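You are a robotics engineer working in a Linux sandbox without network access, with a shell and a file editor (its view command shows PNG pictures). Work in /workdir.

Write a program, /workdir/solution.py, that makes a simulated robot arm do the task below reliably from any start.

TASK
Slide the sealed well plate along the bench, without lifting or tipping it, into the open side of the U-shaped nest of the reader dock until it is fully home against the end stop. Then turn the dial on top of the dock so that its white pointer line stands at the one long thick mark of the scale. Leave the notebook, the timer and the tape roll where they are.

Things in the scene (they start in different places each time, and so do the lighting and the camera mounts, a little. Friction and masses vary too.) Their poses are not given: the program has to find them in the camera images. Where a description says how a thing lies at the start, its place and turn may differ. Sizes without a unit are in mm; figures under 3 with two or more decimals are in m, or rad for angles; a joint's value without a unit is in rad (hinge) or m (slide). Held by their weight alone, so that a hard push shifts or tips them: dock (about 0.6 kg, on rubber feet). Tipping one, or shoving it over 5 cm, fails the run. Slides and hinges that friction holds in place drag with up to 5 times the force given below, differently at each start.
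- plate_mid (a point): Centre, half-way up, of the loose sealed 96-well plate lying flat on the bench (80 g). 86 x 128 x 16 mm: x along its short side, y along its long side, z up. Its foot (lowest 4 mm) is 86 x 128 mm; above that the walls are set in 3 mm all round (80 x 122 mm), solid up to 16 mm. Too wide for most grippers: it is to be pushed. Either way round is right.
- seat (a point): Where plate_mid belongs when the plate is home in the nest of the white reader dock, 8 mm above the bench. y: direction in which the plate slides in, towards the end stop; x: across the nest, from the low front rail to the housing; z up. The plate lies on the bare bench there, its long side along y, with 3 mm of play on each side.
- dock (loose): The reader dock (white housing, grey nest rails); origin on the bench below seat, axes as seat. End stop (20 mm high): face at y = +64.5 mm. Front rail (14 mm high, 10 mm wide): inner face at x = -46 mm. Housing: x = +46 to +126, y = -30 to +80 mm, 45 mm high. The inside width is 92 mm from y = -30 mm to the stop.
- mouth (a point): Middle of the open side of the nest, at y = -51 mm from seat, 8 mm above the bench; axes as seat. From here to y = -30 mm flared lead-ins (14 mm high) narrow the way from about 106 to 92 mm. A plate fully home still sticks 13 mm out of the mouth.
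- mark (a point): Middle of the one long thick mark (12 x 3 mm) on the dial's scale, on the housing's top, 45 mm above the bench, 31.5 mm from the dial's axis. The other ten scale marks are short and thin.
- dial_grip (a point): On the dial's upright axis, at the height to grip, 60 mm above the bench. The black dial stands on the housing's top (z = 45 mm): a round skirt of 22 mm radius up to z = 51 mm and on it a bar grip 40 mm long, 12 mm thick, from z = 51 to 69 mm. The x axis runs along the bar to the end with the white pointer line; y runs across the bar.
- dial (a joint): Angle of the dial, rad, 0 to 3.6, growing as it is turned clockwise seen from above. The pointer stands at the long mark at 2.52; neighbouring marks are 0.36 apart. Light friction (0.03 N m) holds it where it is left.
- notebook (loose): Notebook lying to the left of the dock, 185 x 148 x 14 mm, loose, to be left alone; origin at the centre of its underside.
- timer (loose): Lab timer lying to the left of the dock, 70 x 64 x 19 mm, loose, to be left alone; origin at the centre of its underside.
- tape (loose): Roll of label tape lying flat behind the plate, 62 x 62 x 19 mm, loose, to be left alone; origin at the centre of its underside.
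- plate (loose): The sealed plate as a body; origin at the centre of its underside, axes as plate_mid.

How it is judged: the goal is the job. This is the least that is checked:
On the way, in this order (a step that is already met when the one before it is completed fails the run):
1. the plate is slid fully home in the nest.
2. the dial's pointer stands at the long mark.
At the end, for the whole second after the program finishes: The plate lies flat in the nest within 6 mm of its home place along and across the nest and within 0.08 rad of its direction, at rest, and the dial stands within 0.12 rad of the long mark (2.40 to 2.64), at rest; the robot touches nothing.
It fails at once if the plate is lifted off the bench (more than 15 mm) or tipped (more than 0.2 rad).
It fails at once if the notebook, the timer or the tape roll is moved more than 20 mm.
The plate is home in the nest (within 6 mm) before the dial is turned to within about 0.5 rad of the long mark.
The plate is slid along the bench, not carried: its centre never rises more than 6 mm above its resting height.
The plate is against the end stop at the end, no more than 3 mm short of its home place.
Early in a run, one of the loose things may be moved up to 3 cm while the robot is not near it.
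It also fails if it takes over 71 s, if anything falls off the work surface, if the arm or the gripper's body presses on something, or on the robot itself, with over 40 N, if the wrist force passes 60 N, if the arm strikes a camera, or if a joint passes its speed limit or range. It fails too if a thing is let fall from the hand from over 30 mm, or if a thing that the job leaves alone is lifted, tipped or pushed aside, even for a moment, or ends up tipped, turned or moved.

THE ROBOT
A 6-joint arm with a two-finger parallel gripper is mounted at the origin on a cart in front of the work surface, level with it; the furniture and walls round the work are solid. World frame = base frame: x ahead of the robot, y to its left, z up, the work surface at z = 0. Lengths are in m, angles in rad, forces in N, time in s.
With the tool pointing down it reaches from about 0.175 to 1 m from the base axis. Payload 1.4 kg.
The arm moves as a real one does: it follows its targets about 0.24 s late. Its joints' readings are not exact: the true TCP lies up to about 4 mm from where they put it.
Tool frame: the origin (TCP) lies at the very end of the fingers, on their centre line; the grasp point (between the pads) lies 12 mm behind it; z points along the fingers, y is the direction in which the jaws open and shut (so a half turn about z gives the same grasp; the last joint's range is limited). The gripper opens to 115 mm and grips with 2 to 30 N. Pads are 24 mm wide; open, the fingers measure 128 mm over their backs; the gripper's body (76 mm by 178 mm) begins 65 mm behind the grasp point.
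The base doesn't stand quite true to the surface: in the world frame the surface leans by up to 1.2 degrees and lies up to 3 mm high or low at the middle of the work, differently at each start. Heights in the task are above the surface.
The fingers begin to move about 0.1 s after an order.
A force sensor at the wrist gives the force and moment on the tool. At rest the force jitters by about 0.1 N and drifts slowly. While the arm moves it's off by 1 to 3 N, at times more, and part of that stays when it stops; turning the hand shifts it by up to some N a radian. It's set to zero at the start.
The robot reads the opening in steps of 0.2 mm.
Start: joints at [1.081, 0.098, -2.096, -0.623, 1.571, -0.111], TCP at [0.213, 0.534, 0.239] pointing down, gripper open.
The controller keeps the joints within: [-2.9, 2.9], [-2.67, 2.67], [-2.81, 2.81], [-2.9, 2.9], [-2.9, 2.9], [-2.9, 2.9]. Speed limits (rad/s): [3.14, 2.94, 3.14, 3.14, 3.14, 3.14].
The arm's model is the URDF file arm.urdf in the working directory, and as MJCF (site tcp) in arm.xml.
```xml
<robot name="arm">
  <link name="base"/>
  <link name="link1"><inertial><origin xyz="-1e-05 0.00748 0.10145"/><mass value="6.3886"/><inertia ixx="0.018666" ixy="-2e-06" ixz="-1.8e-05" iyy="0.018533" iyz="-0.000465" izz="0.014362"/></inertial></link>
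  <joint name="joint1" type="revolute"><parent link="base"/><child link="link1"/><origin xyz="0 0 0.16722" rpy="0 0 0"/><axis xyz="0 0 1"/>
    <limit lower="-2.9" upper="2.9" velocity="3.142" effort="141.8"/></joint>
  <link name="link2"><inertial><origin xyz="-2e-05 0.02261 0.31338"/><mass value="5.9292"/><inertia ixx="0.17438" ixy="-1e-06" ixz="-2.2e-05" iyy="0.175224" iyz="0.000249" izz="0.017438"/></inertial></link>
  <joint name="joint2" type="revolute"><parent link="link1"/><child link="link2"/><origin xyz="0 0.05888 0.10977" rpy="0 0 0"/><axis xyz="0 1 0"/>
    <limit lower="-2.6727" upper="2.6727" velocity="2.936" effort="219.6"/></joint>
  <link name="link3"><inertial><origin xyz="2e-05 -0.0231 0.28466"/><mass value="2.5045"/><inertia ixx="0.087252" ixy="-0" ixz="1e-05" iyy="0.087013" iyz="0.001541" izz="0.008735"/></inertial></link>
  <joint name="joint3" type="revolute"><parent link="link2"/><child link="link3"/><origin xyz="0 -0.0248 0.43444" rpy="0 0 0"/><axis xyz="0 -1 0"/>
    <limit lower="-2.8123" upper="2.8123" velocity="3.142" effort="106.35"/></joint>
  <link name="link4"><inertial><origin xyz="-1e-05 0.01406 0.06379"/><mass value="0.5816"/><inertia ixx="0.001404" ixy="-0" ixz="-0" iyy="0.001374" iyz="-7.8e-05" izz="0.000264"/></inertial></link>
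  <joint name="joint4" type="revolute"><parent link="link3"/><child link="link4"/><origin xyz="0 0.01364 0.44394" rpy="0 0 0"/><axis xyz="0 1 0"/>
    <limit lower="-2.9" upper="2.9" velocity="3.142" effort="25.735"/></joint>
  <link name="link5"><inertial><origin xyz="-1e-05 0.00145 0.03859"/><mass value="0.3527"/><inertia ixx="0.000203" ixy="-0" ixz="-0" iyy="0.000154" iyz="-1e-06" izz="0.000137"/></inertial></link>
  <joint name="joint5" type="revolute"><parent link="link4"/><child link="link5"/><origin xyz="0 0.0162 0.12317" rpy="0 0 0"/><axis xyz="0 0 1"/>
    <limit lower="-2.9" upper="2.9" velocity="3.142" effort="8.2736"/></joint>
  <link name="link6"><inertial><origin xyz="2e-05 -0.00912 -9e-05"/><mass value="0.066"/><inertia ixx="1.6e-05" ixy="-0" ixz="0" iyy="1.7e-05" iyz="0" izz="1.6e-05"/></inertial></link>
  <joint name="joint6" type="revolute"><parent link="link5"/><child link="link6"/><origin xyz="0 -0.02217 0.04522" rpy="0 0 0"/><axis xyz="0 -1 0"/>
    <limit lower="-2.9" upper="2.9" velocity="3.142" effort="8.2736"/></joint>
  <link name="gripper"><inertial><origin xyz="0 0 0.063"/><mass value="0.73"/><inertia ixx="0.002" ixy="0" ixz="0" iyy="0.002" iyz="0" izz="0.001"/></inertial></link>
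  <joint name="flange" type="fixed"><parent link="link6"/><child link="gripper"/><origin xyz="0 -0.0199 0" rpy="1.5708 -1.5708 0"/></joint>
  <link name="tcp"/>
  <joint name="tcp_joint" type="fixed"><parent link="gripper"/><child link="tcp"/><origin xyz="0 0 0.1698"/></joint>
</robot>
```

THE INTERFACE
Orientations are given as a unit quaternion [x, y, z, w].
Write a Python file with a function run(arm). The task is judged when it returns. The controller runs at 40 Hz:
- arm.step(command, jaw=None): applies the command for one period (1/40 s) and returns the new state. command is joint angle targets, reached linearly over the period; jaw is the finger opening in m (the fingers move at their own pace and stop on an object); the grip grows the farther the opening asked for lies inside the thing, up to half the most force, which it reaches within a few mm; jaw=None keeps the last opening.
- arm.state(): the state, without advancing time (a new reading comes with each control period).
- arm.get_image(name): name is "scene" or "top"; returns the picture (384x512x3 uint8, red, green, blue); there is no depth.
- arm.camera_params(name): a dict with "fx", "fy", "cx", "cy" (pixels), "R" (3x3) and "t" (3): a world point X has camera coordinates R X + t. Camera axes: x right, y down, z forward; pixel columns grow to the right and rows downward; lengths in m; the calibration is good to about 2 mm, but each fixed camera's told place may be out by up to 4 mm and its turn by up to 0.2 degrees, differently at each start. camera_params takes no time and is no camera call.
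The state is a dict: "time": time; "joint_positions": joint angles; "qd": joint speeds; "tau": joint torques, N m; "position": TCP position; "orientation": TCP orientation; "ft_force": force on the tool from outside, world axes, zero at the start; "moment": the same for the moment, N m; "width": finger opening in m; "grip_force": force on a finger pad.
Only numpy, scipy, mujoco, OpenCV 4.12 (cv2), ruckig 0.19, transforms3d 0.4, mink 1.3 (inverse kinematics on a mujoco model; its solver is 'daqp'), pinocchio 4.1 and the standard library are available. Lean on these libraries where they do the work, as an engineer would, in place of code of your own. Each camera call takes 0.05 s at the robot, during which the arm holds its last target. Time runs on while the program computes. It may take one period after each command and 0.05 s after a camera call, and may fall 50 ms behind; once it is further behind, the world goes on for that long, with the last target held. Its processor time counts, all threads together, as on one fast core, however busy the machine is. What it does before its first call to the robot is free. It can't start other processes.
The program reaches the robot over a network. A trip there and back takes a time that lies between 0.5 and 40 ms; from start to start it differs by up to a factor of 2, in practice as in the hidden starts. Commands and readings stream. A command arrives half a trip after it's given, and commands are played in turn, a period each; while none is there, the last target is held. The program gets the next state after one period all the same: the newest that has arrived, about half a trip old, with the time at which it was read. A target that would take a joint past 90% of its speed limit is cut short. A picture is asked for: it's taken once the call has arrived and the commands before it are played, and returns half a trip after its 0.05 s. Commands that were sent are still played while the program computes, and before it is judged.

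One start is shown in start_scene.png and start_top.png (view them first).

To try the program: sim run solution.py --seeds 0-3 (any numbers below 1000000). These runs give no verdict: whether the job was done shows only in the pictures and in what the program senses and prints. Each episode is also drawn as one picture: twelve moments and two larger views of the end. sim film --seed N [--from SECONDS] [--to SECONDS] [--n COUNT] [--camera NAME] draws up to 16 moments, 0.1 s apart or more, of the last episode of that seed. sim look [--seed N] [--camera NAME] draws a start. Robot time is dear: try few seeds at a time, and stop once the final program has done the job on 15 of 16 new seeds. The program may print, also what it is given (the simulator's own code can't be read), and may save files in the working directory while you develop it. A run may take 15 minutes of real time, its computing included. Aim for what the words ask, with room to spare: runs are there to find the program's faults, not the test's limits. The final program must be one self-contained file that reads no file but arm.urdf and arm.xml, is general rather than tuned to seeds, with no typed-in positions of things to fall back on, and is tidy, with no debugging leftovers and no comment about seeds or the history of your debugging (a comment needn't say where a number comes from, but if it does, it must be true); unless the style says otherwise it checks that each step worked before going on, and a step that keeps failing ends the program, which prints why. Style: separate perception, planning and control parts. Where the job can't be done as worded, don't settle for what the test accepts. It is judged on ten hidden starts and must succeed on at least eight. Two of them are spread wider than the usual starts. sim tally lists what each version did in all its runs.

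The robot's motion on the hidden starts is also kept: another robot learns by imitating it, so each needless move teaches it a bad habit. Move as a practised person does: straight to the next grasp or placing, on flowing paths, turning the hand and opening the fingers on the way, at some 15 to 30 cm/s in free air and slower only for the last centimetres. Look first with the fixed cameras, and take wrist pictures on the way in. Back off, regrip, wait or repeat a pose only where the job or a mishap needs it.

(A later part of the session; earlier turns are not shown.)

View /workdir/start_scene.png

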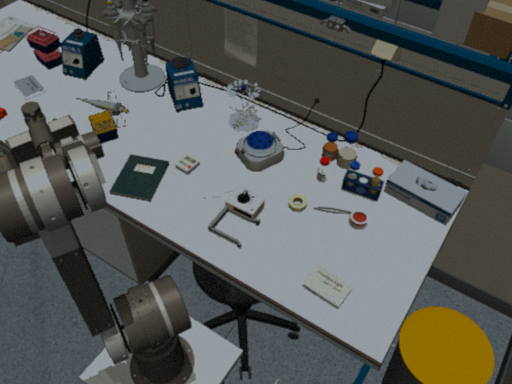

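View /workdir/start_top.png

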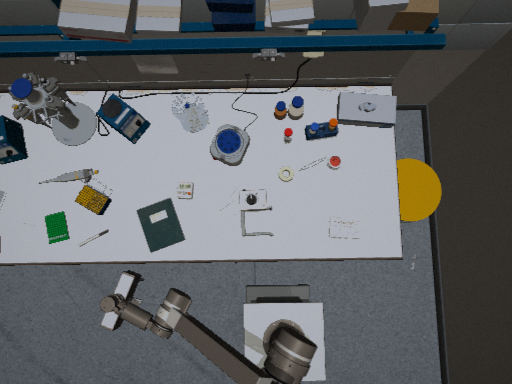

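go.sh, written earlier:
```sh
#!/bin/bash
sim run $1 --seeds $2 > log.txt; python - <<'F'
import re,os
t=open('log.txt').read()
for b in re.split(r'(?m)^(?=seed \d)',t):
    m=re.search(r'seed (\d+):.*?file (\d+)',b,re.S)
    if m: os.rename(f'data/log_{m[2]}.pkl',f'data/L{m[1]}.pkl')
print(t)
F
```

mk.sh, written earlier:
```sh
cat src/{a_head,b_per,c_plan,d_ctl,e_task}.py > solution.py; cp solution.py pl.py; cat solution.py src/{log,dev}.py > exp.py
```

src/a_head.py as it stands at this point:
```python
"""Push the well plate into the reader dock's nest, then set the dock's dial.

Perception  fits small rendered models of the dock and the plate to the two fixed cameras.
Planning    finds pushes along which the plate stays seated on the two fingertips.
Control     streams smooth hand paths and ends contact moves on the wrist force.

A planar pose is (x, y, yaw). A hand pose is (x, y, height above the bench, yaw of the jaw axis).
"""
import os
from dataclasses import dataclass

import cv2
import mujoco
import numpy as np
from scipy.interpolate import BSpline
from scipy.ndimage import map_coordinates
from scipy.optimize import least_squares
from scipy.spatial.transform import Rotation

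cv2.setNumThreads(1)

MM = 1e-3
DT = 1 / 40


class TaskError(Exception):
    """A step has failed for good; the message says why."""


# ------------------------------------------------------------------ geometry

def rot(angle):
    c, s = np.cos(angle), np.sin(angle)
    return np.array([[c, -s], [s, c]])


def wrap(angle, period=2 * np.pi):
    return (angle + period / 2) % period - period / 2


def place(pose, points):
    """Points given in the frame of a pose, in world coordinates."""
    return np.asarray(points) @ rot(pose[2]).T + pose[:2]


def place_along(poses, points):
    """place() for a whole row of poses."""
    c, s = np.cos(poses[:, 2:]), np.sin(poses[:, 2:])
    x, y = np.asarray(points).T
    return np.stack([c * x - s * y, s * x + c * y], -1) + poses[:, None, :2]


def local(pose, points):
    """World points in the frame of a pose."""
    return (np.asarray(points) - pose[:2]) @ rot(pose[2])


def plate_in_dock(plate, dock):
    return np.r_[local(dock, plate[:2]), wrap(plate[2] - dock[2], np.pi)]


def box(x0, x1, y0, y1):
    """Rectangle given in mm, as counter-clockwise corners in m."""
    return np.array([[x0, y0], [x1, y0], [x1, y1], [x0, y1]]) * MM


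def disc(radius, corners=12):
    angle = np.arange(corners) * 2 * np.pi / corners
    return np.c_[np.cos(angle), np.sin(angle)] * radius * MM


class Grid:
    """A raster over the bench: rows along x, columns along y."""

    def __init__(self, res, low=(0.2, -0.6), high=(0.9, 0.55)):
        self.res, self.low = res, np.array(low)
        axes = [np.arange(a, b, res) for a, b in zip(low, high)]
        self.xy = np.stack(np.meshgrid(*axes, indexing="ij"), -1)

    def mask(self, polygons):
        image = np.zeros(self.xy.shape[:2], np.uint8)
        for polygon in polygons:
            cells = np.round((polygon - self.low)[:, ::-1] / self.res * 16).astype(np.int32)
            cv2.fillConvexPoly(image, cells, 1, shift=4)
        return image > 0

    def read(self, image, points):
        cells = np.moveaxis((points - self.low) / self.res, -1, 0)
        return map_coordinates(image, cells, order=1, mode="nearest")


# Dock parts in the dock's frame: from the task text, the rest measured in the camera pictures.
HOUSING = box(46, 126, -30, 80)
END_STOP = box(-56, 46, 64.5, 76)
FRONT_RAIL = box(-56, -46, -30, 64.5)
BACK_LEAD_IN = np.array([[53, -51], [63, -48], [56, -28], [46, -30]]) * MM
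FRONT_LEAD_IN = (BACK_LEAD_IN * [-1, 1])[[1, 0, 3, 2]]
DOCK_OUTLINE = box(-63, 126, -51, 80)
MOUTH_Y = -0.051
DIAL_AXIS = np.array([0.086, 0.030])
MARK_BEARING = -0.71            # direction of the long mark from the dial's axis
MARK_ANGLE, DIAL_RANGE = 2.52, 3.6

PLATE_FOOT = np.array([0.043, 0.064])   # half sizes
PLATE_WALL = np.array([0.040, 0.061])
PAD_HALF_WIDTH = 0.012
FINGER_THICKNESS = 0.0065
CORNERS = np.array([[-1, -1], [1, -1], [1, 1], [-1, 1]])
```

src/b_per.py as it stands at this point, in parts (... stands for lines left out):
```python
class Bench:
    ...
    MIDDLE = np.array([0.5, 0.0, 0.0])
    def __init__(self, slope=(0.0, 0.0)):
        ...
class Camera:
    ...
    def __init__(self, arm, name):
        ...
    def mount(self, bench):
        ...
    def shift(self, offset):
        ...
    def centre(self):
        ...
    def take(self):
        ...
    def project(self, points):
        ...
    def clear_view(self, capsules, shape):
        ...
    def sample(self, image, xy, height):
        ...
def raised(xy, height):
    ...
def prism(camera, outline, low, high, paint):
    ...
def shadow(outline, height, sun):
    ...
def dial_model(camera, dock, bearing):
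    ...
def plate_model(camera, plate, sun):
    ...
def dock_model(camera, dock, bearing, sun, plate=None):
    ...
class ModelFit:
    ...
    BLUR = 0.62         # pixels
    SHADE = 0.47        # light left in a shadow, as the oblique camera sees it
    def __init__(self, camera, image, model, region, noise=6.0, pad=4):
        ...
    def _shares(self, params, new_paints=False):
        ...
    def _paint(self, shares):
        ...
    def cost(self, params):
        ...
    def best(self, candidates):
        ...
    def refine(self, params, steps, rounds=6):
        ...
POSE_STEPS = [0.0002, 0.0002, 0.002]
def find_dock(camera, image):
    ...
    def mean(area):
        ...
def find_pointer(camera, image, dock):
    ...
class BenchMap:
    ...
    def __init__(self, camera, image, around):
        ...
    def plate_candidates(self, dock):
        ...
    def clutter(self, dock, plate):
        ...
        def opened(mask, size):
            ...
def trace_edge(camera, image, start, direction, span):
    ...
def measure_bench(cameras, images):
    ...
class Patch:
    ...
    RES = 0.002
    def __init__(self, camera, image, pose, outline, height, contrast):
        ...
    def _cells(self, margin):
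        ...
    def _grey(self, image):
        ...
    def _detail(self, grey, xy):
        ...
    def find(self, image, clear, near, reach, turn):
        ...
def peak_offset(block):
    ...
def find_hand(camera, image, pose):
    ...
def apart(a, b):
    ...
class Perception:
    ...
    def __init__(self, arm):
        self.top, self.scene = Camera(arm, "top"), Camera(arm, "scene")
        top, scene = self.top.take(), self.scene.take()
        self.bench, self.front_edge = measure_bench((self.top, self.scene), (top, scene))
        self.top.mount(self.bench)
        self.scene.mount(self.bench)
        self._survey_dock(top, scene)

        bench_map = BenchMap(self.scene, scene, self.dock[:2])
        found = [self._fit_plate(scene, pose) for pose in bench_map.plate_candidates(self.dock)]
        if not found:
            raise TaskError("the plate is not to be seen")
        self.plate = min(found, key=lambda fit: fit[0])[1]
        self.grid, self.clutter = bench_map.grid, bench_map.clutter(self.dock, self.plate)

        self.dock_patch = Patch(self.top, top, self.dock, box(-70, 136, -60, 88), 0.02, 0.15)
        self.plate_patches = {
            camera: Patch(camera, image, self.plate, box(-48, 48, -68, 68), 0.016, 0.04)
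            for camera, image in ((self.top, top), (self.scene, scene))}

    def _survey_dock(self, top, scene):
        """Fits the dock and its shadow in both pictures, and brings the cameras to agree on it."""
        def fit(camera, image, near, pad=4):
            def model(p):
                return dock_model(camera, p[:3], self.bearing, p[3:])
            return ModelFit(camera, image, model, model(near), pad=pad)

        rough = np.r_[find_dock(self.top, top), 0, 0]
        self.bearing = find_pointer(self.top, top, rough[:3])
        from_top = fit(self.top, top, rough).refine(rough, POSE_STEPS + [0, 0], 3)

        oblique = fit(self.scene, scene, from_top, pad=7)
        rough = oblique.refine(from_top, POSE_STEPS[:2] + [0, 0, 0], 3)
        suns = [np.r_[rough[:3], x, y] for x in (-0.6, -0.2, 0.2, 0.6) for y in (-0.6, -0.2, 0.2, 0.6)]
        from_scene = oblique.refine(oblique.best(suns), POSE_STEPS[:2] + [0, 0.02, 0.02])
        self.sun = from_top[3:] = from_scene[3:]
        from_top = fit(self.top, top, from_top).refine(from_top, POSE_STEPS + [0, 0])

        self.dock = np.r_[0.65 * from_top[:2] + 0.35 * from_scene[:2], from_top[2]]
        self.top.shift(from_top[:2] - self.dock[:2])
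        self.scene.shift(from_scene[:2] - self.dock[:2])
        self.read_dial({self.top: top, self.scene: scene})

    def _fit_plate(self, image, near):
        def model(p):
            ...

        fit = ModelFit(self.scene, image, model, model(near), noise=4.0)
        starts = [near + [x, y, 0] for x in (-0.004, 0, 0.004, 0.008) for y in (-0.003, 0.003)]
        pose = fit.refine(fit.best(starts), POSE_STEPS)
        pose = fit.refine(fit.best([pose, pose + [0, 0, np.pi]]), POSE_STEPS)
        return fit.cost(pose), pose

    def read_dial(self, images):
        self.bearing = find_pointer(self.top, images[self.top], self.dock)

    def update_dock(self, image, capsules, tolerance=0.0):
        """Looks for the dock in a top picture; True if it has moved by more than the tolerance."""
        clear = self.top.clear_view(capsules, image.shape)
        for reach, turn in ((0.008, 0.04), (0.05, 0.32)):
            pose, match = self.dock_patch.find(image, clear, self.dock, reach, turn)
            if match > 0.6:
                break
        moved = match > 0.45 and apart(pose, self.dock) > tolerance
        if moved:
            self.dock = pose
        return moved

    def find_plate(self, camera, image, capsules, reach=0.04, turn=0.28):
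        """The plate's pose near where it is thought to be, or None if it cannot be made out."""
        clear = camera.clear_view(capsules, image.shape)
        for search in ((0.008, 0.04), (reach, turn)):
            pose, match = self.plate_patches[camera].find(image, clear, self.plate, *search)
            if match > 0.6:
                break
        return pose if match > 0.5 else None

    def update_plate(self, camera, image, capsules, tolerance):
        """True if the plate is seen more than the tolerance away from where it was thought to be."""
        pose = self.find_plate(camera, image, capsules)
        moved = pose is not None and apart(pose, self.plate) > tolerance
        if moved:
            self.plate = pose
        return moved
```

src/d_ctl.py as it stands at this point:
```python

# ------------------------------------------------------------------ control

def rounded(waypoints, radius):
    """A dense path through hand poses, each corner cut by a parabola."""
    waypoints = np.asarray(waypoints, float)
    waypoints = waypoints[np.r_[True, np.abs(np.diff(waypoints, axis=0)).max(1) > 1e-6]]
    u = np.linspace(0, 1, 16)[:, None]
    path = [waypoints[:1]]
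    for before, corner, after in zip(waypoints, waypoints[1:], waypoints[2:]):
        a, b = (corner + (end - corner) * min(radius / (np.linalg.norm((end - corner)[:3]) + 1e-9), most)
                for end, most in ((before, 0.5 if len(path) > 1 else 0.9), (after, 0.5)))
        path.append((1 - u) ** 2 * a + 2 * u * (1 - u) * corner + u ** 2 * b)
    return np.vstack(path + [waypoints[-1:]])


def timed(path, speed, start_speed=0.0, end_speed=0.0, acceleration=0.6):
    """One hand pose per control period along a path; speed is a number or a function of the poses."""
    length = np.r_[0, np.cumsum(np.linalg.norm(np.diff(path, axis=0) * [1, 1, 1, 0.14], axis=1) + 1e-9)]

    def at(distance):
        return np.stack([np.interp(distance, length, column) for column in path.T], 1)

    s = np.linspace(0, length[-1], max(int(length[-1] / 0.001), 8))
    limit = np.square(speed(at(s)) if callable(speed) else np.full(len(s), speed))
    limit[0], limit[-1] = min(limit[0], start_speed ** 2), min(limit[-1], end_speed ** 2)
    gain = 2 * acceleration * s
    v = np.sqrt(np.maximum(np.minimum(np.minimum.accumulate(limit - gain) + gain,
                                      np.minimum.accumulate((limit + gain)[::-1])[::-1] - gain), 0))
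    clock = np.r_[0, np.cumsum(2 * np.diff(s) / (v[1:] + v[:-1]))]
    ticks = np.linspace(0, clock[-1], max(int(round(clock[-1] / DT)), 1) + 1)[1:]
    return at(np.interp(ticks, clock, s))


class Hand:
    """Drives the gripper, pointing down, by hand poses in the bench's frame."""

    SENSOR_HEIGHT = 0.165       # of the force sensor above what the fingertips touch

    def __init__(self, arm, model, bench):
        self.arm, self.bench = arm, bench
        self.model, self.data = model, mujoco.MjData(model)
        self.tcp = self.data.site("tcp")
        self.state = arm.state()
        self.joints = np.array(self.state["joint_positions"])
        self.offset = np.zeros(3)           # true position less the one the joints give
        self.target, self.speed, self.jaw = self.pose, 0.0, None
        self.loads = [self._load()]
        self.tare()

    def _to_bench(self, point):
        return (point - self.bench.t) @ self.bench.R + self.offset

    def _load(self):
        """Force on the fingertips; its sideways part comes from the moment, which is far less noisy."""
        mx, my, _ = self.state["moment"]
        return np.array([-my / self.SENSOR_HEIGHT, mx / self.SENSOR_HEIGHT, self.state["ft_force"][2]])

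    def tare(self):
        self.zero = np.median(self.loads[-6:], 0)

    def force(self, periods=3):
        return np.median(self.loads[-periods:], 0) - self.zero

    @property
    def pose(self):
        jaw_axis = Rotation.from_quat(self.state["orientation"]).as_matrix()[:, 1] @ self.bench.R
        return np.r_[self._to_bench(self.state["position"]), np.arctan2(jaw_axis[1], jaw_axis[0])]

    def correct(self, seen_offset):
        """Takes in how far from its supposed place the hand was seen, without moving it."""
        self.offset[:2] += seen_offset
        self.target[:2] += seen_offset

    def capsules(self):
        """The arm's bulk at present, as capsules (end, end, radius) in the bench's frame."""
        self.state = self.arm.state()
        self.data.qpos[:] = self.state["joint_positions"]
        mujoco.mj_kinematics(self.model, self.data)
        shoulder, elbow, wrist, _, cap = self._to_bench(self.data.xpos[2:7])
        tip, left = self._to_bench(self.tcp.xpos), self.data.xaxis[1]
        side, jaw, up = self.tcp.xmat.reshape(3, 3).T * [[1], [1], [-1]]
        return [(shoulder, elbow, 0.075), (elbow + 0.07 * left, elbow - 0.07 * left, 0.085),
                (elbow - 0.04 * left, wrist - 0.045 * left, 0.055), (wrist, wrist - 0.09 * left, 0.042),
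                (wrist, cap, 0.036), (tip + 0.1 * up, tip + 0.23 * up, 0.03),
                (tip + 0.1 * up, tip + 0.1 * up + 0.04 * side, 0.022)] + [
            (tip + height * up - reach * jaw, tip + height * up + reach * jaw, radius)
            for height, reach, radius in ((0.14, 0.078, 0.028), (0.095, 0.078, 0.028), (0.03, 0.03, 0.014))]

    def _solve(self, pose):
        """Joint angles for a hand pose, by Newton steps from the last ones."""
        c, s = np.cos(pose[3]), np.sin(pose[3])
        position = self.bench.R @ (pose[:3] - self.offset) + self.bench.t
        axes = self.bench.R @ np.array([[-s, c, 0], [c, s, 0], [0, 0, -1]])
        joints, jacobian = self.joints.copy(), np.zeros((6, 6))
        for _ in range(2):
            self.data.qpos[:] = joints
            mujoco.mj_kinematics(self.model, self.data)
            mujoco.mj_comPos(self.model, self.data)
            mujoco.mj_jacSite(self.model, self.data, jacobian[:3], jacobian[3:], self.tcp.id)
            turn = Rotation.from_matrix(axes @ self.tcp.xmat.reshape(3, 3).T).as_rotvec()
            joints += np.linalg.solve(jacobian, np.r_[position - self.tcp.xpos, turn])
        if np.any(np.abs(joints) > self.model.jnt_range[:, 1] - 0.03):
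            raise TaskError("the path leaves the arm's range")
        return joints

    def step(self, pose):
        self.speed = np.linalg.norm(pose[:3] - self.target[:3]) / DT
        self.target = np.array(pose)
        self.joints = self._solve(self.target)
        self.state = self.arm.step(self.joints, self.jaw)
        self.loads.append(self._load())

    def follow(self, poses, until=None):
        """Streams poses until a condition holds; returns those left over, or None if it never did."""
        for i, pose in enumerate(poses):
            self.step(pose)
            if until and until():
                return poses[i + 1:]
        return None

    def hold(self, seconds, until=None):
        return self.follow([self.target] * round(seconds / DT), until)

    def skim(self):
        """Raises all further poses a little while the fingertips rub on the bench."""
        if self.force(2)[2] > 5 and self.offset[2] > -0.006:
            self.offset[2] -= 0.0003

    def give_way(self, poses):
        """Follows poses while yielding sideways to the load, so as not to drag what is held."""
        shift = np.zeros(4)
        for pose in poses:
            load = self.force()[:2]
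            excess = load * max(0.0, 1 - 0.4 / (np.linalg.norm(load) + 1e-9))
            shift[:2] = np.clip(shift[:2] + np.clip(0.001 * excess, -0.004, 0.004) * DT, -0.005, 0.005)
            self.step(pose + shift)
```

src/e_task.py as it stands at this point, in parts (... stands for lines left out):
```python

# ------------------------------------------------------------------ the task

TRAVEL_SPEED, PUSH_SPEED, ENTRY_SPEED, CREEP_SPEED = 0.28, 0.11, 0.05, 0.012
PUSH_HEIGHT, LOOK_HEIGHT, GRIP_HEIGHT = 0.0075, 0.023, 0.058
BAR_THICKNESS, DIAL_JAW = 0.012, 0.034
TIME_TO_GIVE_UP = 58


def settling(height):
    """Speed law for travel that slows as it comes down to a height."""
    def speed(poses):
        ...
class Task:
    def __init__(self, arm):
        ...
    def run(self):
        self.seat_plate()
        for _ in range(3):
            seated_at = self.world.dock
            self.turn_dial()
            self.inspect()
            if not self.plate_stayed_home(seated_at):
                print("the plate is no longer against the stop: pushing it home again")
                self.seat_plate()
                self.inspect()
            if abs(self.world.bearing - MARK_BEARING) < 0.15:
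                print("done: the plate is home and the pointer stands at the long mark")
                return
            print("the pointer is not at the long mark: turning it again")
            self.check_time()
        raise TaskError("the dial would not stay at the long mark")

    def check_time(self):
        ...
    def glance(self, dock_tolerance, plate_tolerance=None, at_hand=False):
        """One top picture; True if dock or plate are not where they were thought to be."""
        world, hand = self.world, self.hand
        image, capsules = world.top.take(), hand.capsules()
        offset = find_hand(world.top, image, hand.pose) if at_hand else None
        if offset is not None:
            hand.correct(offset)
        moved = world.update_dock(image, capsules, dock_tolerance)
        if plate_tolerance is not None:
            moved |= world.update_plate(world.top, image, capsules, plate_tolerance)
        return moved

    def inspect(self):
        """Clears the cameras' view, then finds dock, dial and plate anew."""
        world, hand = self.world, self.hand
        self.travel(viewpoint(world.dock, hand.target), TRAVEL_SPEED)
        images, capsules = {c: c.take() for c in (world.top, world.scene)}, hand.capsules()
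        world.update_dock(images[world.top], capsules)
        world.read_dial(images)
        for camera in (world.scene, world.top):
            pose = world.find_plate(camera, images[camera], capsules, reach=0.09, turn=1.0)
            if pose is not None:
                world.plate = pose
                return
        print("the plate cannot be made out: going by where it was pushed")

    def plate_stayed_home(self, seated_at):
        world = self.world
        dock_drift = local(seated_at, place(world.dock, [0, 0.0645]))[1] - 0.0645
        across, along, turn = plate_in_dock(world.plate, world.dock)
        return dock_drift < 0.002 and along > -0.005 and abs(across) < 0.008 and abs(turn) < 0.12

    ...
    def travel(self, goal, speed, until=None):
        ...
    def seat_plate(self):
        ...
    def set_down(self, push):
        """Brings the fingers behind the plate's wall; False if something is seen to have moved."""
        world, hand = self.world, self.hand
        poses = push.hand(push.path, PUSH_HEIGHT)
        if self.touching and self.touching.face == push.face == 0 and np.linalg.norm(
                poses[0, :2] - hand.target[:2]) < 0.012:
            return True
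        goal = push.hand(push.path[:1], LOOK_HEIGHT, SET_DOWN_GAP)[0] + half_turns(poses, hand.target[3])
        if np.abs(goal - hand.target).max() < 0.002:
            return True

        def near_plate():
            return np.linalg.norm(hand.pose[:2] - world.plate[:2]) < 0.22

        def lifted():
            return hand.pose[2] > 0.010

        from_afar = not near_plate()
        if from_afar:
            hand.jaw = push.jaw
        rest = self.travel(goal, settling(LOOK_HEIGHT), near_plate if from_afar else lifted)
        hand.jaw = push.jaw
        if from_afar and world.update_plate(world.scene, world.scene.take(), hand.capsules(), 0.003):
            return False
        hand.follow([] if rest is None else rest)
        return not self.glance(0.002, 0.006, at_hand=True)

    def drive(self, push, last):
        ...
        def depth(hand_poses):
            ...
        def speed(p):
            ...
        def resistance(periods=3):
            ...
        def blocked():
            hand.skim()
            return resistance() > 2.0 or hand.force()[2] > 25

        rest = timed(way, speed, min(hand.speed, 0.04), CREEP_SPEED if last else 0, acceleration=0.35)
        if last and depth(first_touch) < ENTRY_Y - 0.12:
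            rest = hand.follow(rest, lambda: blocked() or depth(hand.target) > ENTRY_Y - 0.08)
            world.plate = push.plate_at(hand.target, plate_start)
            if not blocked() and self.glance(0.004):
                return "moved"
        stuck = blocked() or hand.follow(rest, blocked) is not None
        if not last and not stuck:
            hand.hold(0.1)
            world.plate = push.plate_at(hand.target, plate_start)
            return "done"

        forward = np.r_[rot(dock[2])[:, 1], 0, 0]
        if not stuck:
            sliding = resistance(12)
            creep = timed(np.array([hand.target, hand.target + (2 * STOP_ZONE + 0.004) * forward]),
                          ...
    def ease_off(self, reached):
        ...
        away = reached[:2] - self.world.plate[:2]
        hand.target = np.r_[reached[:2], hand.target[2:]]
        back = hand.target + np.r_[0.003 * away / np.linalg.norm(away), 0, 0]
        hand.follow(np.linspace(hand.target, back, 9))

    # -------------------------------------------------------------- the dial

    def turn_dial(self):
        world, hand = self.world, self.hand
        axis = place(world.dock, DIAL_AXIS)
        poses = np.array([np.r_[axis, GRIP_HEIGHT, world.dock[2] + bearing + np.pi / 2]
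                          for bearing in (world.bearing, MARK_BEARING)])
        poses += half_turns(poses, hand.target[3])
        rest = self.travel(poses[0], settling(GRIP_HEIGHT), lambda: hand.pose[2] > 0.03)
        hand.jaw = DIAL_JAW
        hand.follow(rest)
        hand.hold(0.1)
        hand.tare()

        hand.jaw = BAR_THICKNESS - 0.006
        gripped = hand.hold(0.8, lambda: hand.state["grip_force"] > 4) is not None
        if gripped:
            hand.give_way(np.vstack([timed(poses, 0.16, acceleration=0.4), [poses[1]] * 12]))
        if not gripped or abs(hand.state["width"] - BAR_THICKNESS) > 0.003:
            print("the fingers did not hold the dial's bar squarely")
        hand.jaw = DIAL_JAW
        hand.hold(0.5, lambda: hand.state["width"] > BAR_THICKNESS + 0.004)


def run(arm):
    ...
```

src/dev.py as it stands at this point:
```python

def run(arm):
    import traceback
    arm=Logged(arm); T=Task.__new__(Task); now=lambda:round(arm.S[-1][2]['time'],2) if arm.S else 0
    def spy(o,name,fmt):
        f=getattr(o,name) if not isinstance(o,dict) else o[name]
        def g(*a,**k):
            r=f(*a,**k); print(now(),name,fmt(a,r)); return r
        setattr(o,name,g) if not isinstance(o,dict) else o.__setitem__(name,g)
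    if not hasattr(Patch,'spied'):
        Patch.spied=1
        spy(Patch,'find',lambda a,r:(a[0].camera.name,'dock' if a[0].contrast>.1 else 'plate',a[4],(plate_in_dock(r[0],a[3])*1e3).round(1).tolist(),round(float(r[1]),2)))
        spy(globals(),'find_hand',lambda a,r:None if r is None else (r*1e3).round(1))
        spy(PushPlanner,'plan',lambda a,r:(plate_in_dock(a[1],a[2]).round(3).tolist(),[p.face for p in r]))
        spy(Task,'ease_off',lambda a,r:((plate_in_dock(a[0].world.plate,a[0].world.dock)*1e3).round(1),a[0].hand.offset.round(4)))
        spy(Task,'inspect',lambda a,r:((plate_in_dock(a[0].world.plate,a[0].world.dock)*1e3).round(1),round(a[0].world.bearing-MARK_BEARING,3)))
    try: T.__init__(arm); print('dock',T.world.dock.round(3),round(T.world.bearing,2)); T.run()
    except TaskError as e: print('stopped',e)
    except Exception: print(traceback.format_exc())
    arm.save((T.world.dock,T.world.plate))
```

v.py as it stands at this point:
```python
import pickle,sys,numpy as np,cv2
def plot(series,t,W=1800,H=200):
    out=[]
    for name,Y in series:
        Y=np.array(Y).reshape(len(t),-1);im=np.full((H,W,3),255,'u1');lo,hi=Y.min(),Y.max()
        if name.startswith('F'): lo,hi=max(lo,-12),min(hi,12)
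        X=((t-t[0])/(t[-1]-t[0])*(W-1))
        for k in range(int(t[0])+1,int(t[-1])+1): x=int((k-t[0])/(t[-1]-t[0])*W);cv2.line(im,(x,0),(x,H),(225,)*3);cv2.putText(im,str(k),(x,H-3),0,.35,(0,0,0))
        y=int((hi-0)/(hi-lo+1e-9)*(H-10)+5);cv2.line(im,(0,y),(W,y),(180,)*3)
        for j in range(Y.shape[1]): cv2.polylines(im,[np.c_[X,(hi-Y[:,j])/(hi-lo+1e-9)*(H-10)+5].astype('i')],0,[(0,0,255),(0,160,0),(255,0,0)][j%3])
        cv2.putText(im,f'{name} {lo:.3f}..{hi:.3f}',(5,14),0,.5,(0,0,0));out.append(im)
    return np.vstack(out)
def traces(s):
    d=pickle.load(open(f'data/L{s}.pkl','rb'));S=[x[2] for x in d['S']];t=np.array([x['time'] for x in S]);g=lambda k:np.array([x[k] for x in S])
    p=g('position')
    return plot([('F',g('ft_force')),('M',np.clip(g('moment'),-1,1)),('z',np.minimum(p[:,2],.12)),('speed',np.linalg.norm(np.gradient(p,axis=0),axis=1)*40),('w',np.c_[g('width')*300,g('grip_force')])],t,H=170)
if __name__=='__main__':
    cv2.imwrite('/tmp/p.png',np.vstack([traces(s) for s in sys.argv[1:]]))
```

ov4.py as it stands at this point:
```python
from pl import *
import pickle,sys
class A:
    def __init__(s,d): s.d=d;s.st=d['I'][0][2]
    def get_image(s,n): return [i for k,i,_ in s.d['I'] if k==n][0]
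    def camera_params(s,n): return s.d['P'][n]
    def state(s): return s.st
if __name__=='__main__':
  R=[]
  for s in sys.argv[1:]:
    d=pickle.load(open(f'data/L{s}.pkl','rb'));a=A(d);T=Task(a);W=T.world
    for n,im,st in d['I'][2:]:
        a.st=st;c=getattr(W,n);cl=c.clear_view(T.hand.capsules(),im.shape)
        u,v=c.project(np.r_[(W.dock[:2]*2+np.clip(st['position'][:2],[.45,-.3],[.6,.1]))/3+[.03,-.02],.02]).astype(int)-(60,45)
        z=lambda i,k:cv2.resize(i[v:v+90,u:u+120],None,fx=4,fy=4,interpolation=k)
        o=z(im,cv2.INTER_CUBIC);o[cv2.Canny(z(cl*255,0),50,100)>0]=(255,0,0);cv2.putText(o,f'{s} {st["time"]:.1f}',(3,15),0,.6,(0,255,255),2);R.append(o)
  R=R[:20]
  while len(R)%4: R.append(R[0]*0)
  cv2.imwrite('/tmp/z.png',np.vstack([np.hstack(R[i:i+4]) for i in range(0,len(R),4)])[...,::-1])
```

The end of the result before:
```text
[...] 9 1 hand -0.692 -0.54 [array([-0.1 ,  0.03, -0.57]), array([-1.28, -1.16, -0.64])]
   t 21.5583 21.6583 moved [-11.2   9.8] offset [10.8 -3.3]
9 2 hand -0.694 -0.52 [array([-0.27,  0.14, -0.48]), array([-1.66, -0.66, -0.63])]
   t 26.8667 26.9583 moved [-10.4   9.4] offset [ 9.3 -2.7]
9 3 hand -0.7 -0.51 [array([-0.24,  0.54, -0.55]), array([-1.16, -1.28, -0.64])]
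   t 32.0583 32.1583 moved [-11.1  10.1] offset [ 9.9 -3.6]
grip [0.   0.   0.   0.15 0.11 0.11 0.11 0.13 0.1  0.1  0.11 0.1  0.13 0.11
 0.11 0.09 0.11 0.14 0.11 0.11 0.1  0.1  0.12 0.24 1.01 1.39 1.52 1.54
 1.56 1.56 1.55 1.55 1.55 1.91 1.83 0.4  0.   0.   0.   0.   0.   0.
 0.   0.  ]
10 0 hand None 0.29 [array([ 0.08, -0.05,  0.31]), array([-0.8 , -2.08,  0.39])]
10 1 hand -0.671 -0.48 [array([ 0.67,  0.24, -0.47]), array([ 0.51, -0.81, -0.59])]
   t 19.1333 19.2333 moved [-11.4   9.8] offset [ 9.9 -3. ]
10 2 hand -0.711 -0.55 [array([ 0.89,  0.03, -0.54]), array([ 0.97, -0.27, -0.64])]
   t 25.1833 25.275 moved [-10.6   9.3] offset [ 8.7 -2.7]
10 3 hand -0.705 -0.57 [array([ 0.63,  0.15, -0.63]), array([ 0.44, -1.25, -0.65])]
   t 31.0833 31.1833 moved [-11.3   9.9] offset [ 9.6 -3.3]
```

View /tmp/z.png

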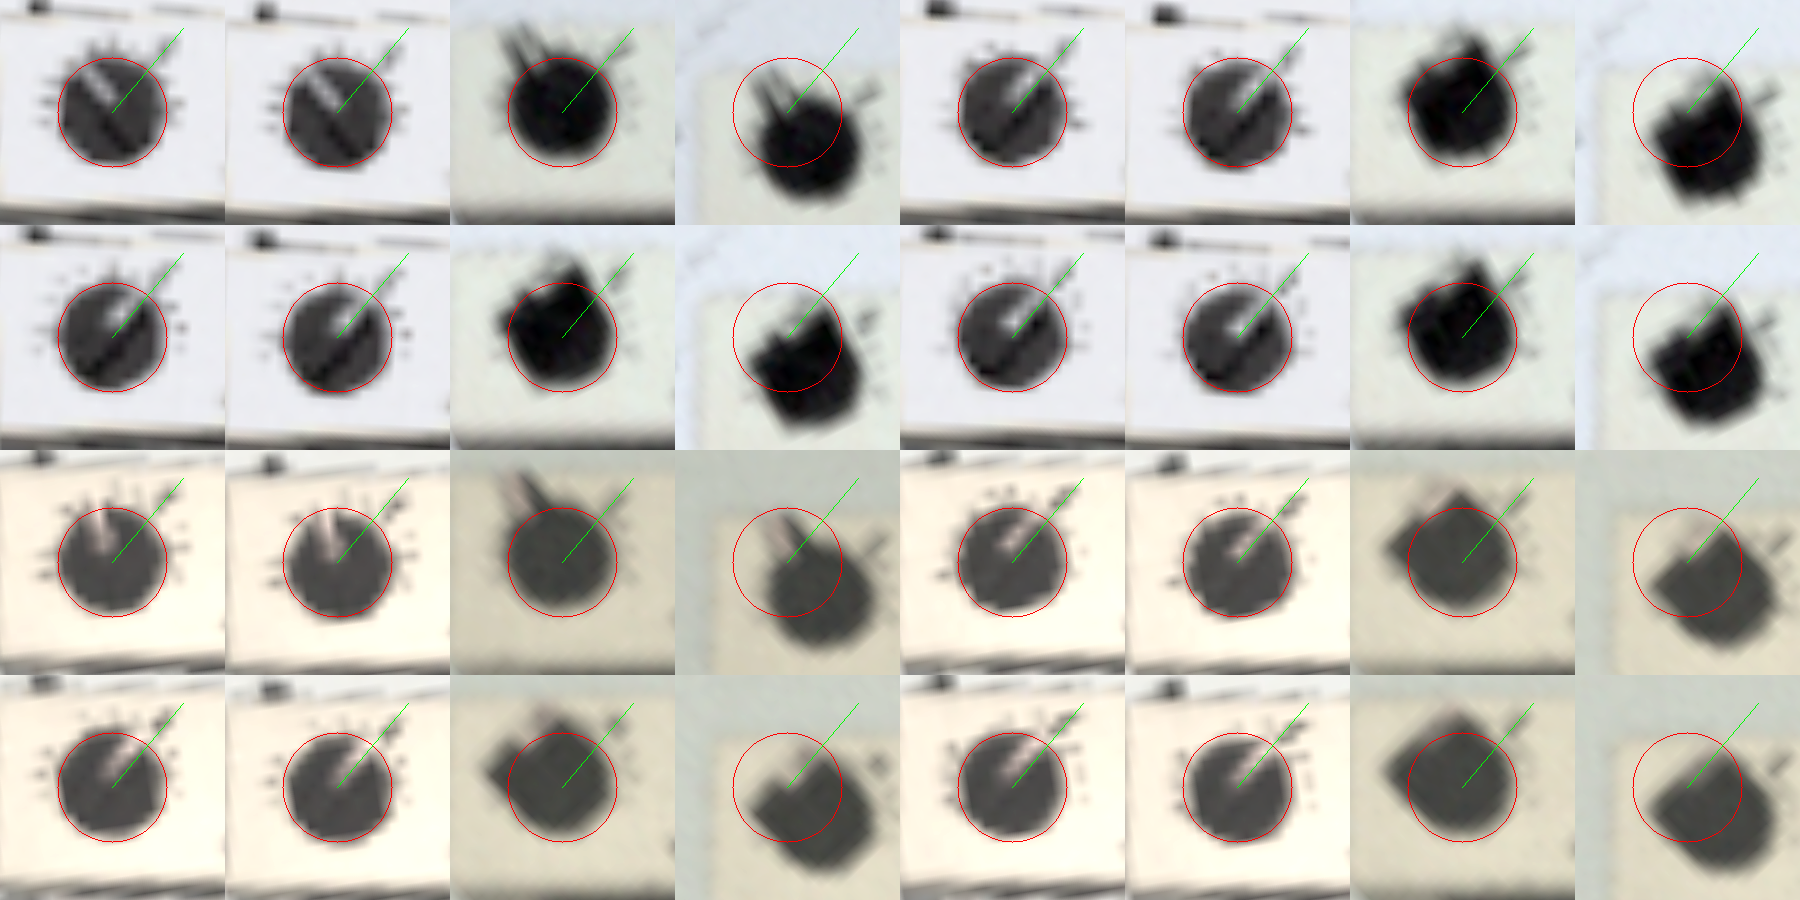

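```bash
cd /workdir; cat > t9.py <<'E'
from pl import *
import pickle
from scipy.optimize import minimize
class A:
    def __init__(s,d): s.d=d
    def get_image(s,n): return s.d[n][0]
    def camera_params(s,n): return s.d[n+'_p']
L=[]
for s in range(20):
    d=pickle.load(open(f'data/s{s}.pkl','rb'));W=Perception(A(d));L.append((W,{n:np.mean(d[n],0).astype('f') for n in('top','scene')}))
G=Grid(.0002,(-.045,-.045),(.045,.045));R=[]
for n in('top','scene'):
    av=np.mean([getattr(W,n).sample(I[n],place(W.dock,G.xy+DIAL_AXIS),.045) for W,I in L],0);g=av.mean(2)
    ks=[k for k in range(11) if k!=7 and(n=='top' or k>7 or k<2)]
    def f(p):
        a=p[2]*.05+1.8-.36*np.array(ks);v=lambda a:np.mean([G.read(g,p[:2]*MM+r*np.c_[np.cos(a),np.sin(a)]) for r in(.027,.0285,.03)])
        return v(a)-(v(a+.18)+v(a-.18))/2
    r=minimize(f,[.3,.3,.1],method='Nelder-Mead',options=dict(initial_simplex=np.vstack([np.zeros(3),np.eye(3)])));print(n,r.x*[1,1,.05],r.fun)
    m=(np.linalg.norm(G.xy-.0315*np.array([np.cos(.72),-np.sin(.72)]),axis=2)<.0065);w=m*np.maximum(np.percentile(g[m],60)-g,0)**2;c=(G.xy*w[...,None]).sum((0,1))/w.sum();print(' mark',c*1e3,np.arctan2(*(c-r.x[:2]*MM)[::-1]),np.linalg.norm(c-r.x[:2]*MM))
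    R.append(av[::-1,::-1])
    R.append(np.mean([getattr(W,n).sample(I[n],place(np.r_[place(W.dock,DIAL_AXIS),W.dock[2]+W.bearing],G.xy),.069) for W,I in L],0)[::-1,::-1])
R=[np.ascontiguousarray(r) for r in R]
for r in R: cv2.drawMarker(r,(225,225),(255,0,0),0,440)
cv2.imwrite('/tmp/z.png',(np.hstack(R)[...,::-1]*1.2).clip(0,255).astype('u1'))
print([ (round(W.bearing,2)) for W,_ in L])
E
python t9.py
```

View /tmp/z.png

```text
top [ 0.68629634 -0.62071864  0.00999733] -14.060699462890625
 mark [ 24.54465076 -20.89084717] -0.7042635168695077 0.03130653583110306
scene [-2.50824808e-01 -1.70422219e+00  2.57058696e-04] -7.609710693359375
 mark [ 22.86161367 -21.17752074] -0.700150835056783 0.030222411702983315
[np.float64(0.21), np.float64(0.25), np.float64(0.46), np.float64(0.12), np.float64(-0.02), np.float64(0.51), np.float64(0.1), np.float64(0.0), np.float64(0.45), np.float64(0.53), np.float64(0.27), np.float64(-0.07), np.float64(-0.03), np.float64(-0.01), np.float64(0.25), np.float64(0.29), np.float64(0.58), np.float64(-0.03), np.float64(0.28), np.float64(0.31)]
```

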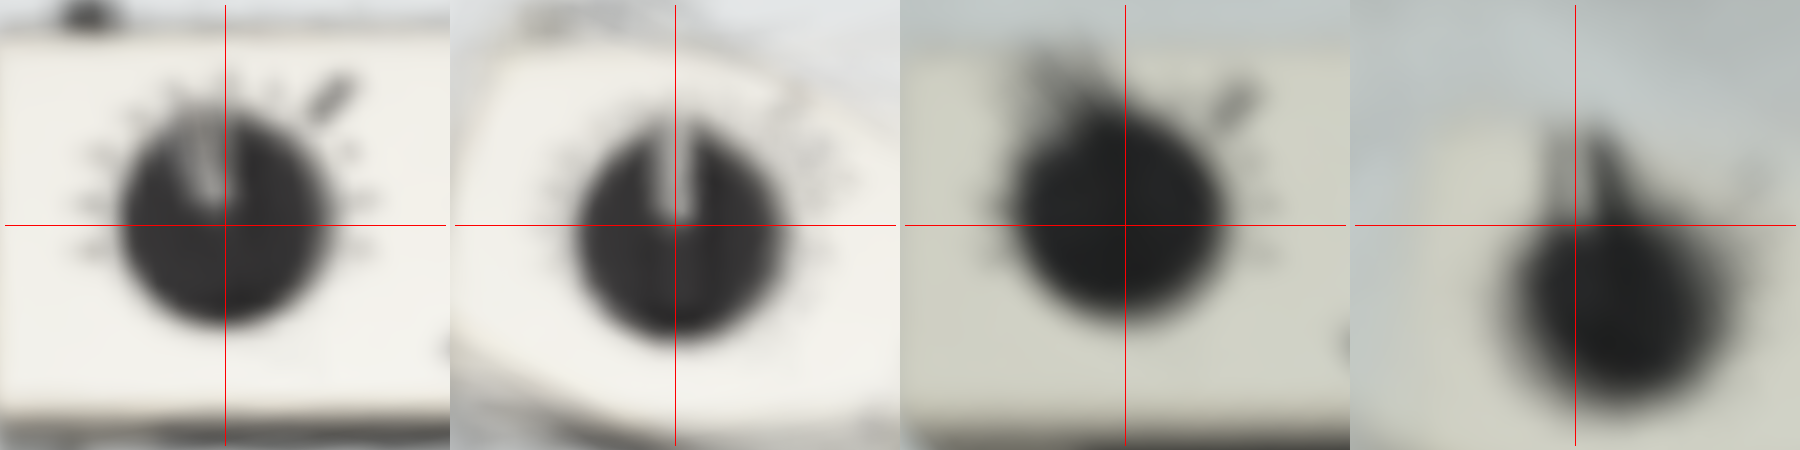

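```bash
cd /workdir; cat > ed.py <<'E'
def edit(f,*pairs):
    s=open('src/'+f).read()
    for a,b in pairs:
        if isinstance(a,tuple):
            i=s.index(a[0]);j=s.index(a[1],i) if a[1] else len(s);s=s[:i]+b+s[j:]
        else:
            assert a in s,a
            s=s.replace(a,b)
    open('src/'+f,'w').write(s)
E
python - <<'E'
from ed import edit
edit('a_head.py',("[0.086, 0.030]","[0.0865, 0.030]"),("MARK_BEARING = -0.71 ","MARK_BEARING = -0.72 "))
edit('b_per.py',(("        self.plate_patches = {","    def _survey_dock"),'''        self.plate_patches = {self.top: Patch(self.top, top, self.plate, box(-48, 48, -68, 68), 0.016, 0.04),
                              self.scene: Patch(self.scene, scene, self.plate, box(-36, 38, -56, 58), 0.016, 0.04)}

'''),("self.read_dial({self.top: top, self.scene: scene})","self.bearing = find_pointer(self.top, top, self.dock)"),
(("    def read_dial","    def update_dock"),""),
("def find_plate(self, camera, image, capsules, reach=0.04, turn=0.28):","def find_plate(self, camera, image, capsules, reach=0.04, turn=0.2):"),
("""            if match > 0.6:
                break
        return pose if match > 0.5 else None""","""            if match > 0.5:
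                return pose
        return None"""),
("(0.05, 0.32)","(0.05, 0.24)"),
("""            self.plate = pose
        return moved
""",'''            self.plate = pose
        return moved

    def review(self, top, scene, capsules):
        """Finds dock, pointer and plate anew with the arm out of the way; False if the plate is not seen."""
        self.update_dock(top, capsules)
        self.bearing = find_pointer(self.top, top, self.dock)
        plate = self.find_plate(self.scene, scene, capsules, reach=0.09, turn=1.0)
        if plate is None:
            plate = self.find_plate(self.top, top, capsules, reach=0.09, turn=1.0)
        if plate is not None:
            self.plate = plate
        return plate is not None
'''))
edit('d_ctl.py',(("    def capsules(self):","        shoulder, elbow"),'''    def in_picture(self):
        """The hand's pose, and the arm's bulk as capsules (end, end, radius), in the picture just taken."""
        self.state = self.arm.state()
        self.data.qpos[:] = self.state["joint_positions"] - self.PICTURE_AGE * np.asarray(self.state["qd"])
        mujoco.mj_kinematics(self.model, self.data)
'''),("self.tcp.xmat.reshape(3, 3).T * [[1], [1], [-1]]\n        return [","self.tcp.xmat.reshape(3, 3).T * [[-1], [1], [-1]] @ self.bench.R\n        capsules = ["),
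("(0.03, 0.03, 0.014))]\n","(0.03, 0.03, 0.014))]\n        return np.r_[tip, np.arctan2(jaw[1], jaw[0])], capsules\n"),
("fingertips touch\n","fingertips touch\n    PICTURE_AGE = 0.05          # of a picture, compared with the state that follows it\n"),
(("    def skim","    def give_way"),'''    def skim(self):
        """Raises all further poses a little while the fingertips bear on the bench or the plate's foot."""
        if self.force()[2] > 1.5 and self.state["grip_force"] > 0.8 and self.offset[2] > -0.005:
            self.offset[2] -= 0.00015

'''),("np.clip(0.001 * excess, -0.004, 0.004)","np.clip(0.0006 * excess, -0.002, 0.002)"))
edit('e_task.py',("0.0075, 0.023","0.0085, 0.024"),
("""        image, capsules = world.top.take(), hand.capsules()
        offset = find_hand(world.top, image, hand.pose) if""","""        image = world.top.take()
        pose, capsules = hand.in_picture()
        offset = find_hand(world.top, image, pose) if"""),
(("        images, capsules = {","    def plate_stayed_home"),'''        if not world.review(world.top.take(), world.scene.take(), hand.in_picture()[1]):
            print("the plate cannot be made out: going by where it was pushed")

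    def dial_is_set(self, bar_yaw):
        """The jaws that held the bar tell its direction finely; the picture guards against gross slips."""
        world = self.world
        return (bar_yaw is not None and abs(wrap(bar_yaw - world.dock[2] - MARK_BEARING, np.pi)) < 0.07
                and abs(world.bearing - MARK_BEARING) < 0.4)

'''),
("hand.capsules(), 0.003","hand.in_picture()[1], 0.003"),
("            self.turn_dial()\n","            bar_yaw = self.turn_dial()\n"),
("if abs(self.world.bearing - MARK_BEARING) < 0.15:","if self.dial_is_set(bar_yaw):"),
("    def turn_dial(self):\n",'    def turn_dial(self):\n        """Grips the bar and turns it to the mark; returns its yaw, or None if it was not held squarely."""\n'),
("        hand.hold(0.1)\n        hand.tare()\n","        hand.hold(0.6, lambda: np.linalg.norm((hand.pose - hand.target)[:3]) < 0.001)\n        hand.tare()\n"),
(("        if not gripped or","def run(arm)"),'''        square = gripped and abs(hand.state["width"] - BAR_THICKNESS) < 0.0015
        bar_yaw = hand.pose[3] - np.pi / 2
        hand.jaw = DIAL_JAW
        hand.hold(0.5, lambda: hand.state["width"] > BAR_THICKNESS + 0.004)
        return bar_yaw if square else None


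'''))
edit('dev.py',("        spy(Task,'inspect'","        spy(Task,'dial_is_set',lambda a,r:(a[1] and round(wrap(a[1]-a[0].world.dock[2]-MARK_BEARING,np.pi),3),r,'w',[x[2]['width'] for x in a[0].hand.arm.S if x[2]['grip_force']>10][-1:]))\n        spy(Task,'inspect'"))
E
sed -i 's/np.linalg.norm(np.gradient(p,axis=0),axis=1)\*40/np.linalg.norm(np.gradient(p,axis=0),axis=1)\/np.gradient(t)/' v.py; sed -i 's/T.hand.capsules()/T.hand.in_picture()[1]/' ov4.py
bash mk.sh; ./go.sh exp.py 0-3
```

```text
seed 0: ran (22.78 s, 1.39 s of it while the program computed)
  peaks (forces smoothed over 0.04 s; joint_speed as a share of its limit): {'wrist_N': 2.91, 'joint_speed': 0.42}
  printed:
    dock [ 0.483  0.156 -0.199] 0.22
    0 plan ([0.066, -0.155, 0.88], [1, 0])
    3.14 find ('scene', 'plate', 0.008, [0.1, -0.1, -0.4], 0.85)
    4.3 find_hand [ 0.9 -1.8]
    4.3 find ('top', 'dock', 0.008, [-0.0, -0.1, -0.2], 1.0)
    4.3 find ('top', 'plate', 0.008, [0.0, 0.0, 0.0], 0.0)
    4.3 find ('top', 'plate', 0.04, [-2.3, 0.2, 40.8], 0.4)
    8.95 find_hand [-1.5  0.3]
    8.95 find ('top', 'dock', 0.008, [-0.0, -0.0, 0.1], 1.0)
    8.95 find ('top', 'plate', 0.008, [0.4, 0.0, -4.4], 0.75)
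    14.11 ease_off (array([ 0. ,  0.1, -0. ]), array([-0.0006, -0.0015,  0.    ]))
    14.11 find_hand [ 1.5 -0.3]
    14.11 find ('top', 'dock', 0.008, [-1.9, 2.1, -40.0], 0.9)
    21.07 find ('top', 'dock', 0.008, [1.1, -0.0, -24.6], 0.8)
    21.07 find ('scene', 'plate', 0.008, [0.0, 0.0, 0.0], 0.0)
    21.07 find ('scene', 'plate', 0.09, [0.3, 2.0, -36.6], 0.68)
    21.07 inspect (array([ 1.1,  0.2, 27.9]), np.float64(0.187))
    21.07 dial_is_set (np.float64(0.041), np.True_, 'w', [0.011895])
    done: the plate is home and the pointer stands at the long mark
    file 10160656
seed 1: ran (21.63 s, 1.21 s of it while the program computed)
  peaks (forces smoothed over 0.04 s; joint_speed as a share of its limit): {'wrist_N': 1.77, 'joint_speed': 0.44}
  printed:
    dock [0.551 0.248 0.166] 0.25
    0 plan ([-0.119, -0.466, -0.52], [0])
    3.89 find ('scene', 'plate', 0.008, [0.0, 0.0, -1.1], 0.85)
    5.4 find_hand [-1.5  2.7]
    5.4 find ('top', 'dock', 0.008, [-0.0, -0.0, 0.2], 0.99)
    5.4 find ('top', 'plate', 0.008, [-0.0, 0.2, 0.6], 0.71)
    9.07 find ('top', 'dock', 0.008, [-0.0, -0.0, 0.1], 0.99)
    13.13 ease_off (array([ 0. ,  0.3, -0. ]), array([-0.0015,  0.0027,  0.    ]))
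    13.13 find_hand [ 0.3 -0.3]
    13.13 find ('top', 'dock', 0.008, [0.1, 0.7, -2.2], 0.89)
    19.97 find ('top', 'dock', 0.008, [0.0, 0.0, 0.0], 0.0)
    19.97 find ('top', 'dock', 0.05, [-0.5, 0.0, -17.2], 0.81)
    19.97 find ('scene', 'plate', 0.008, [0.3, 0.8, -11.6], 0.68)
    19.97 inspect (array([0.7, 0.4, 7.8]), np.float64(0.175))
    19.97 dial_is_set (np.float64(0.034), np.True_, 'w', [0.011895])
    done: the plate is home and the pointer stands at the long mark
    file 9582775
seed 2: ran (33.27 s, 1.26 s of it while the program computed)
  peaks (forces smoothed over 0.04 s; joint_speed as a share of its limit): {'wrist_N': 3.76, 'joint_speed': 0.4}
  printed:
    dock [ 0.552  0.202 -0.165] 0.46
    0 plan ([0.018, -0.302, -0.35], [0])
    3.05 find ('scene', 'plate', 0.008, [-0.1, 0.3, 0.7], 0.88)
    4.48 find_hand [ 0.3 -0.9]
    4.48 find ('top', 'dock', 0.008, [0.0, 0.0, 0.0], 0.0)
    4.48 find ('top', 'dock', 0.05, [4.9, 27.9, 6.7], 0.9)
    4.48 find ('top', 'plate', 0.008, [0.1, -0.4, 3.5], 0.94)
    4.48 plan ([0.011, -0.33, -0.357], [0])
    7.08 find ('top', 'dock', 0.008, [-0.1, 0.4, -2.2], 0.93)
    8.72 ease_off (array([  -0.2, -112.2,    2.5]), array([ 0.0003, -0.0009,  0.    ]))
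    the push ended early (the plate is blocked)
    11.37 find ('top', 'dock', 0.008, [1.2, 7.3, -11.5], 0.9)
    11.37 find ('scene', 'plate', 0.008, [0.0, 0.0, 0.0], 0.0)
    11.37 find ('scene', 'plate', 0.09, [3.1, 8.4, -5.7], 0.76)
    11.37 inspect (array([   3. , -111.2,    8.3]), np.float64(1.165))
    11.37 plan ([0.003, -0.111, 0.008], [0])
    12.7 find ('scene', 'plate', 0.008, [0.0, -0.4, 3.6], 0.74)
    14.26 find_hand [0.9 0.6]
    14.26 find ('top', 'dock', 0.008, [0.1, -0.5, 3.4], 0.92)
    14.26 find ('top', 'plate', 0.008, [-1.2, -1.9, 4.1], 0.71)
    15.37 ease_off (array([   3.1, -112.7,    7.9]), array([ 0.0012, -0.0003,  0.    ]))
    the push ended early (the plate is blocked)
    18.02 find ('top', 'dock', 0.008, [1.4, 2.0, 11.2], 0.89)
    18.02 find ('scene', 'plate', 0.008, [0.0, 0.0, 0.0], 0.0)
    18.02 find ('scene', 'plate', 0.09, [-0.3, 8.4, 1.6], 0.79)
    18.02 inspect (array([   0.2, -106.3,   -1.7]), np.float64(1.117))
    18.02 plan ([0.0, -0.106, -0.002], [0])
    19.43 find ('scene', 'plate', 0.008, [-0.0, -0.2, 5.3], 0.73)
    20.96 find_hand [0.3 0.3]
    20.96 find ('top', 'dock', 0.008, [-0.1, 0.4, -3.2], 0.93)
    20.96 find ('top', 'plate', 0.008, [-1.3, -1.7, 6.8], 0.71)
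    24.65 ease_off (array([ 0.1,  2.2, -0.1]), array([ 0.0015, -0.    ,  0.    ]))
    24.65 find_hand [0.3 0. ]
    24.65 find ('top', 'dock', 0.008, [-0.7, 4.0, -36.6], 0.85)
    31.63 find ('top', 'dock', 0.008, [0.5, -0.0, -17.5], 0.73)
    31.63 find ('scene', 'plate', 0.008, [0.0, 0.0, 0.0], 0.0)
    31.63 find ('scene', 'plate', 0.09, [-0.2, 2.1, -31.5], 0.71)
    31.63 inspect (array([ 0.1,  0.3, 22.6]), np.float64(0.16))
    31.63 dial_is_set (np.float64(0.034), np.True_, 'w', [0.012261000000000001])
    done: the plate is home and the pointer stands at the long mark
    file 10887590
seed 3: ran (22.59 s, 1.23 s of it while the program computed)
  peaks (forces smoothed over 0.04 s; joint_speed as a share of its limit): {'wrist_N': 2.75, 'joint_speed': 0.44}
  printed:
    dock [0.545 0.078 0.027] 0.13
    0 plan ([-0.074, -0.194, -0.462], [-1, 0])
    3.63 find ('scene', 'plate', 0.008, [-0.0, 0.0, 0.8], 0.87)
    4.73 find_hand [-0.6 -2.7]
    4.73 find ('top', 'dock', 0.008, [-0.0, 0.0, -0.3], 1.0)
    4.73 find ('top', 'plate', 0.008, [0.0, 0.0, 0.3], 0.98)
    8.9 find_hand [ 0.  -2.4]
    8.9 find ('top', 'dock', 0.008, [-0.0, 0.0, -0.2], 1.0)
    8.9 find ('top', 'plate', 0.008, [-4.5, 0.8, -0.7], 0.59)
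    14.12 ease_off (array([ 0. ,  1.3, -0.1]), array([-0.0006, -0.0051,  0.    ]))
    14.12 find_hand [-0.3  0.9]
    14.12 find ('top', 'dock', 0.008, [-0.6, 2.0, -22.8], 0.92)
    20.92 find ('top', 'dock', 0.008, [0.0, 0.0, 0.0], 0.0)
    20.92 find ('top', 'dock', 0.05, [-0.8, -1.6, -28.6], 0.8)
    20.92 find ('scene', 'plate', 0.008, [0.0, 0.0, 0.0], 0.0)
    20.92 find ('scene', 'plate', 0.09, [-4.5, 0.6, -28.8], 0.64)
    20.92 inspect (array([-3.1,  1.2, 22.5]), np.float64(0.222))
    20.92 dial_is_set (np.float64(0.046), np.True_, 'w', [0.011895])
    done: the plate is home and the pointer stands at the long mark
    file 9916017
seed 0 drawn, picture: /workdir/pics/film_36_0.png
seed 1 drawn, picture: /workdir/pics/film_36_1.png
seed 2 drawn, picture: /workdir/pics/film_36_2.png
seed 3 drawn, picture: /workdir/pics/film_36_3.png
4 run
```

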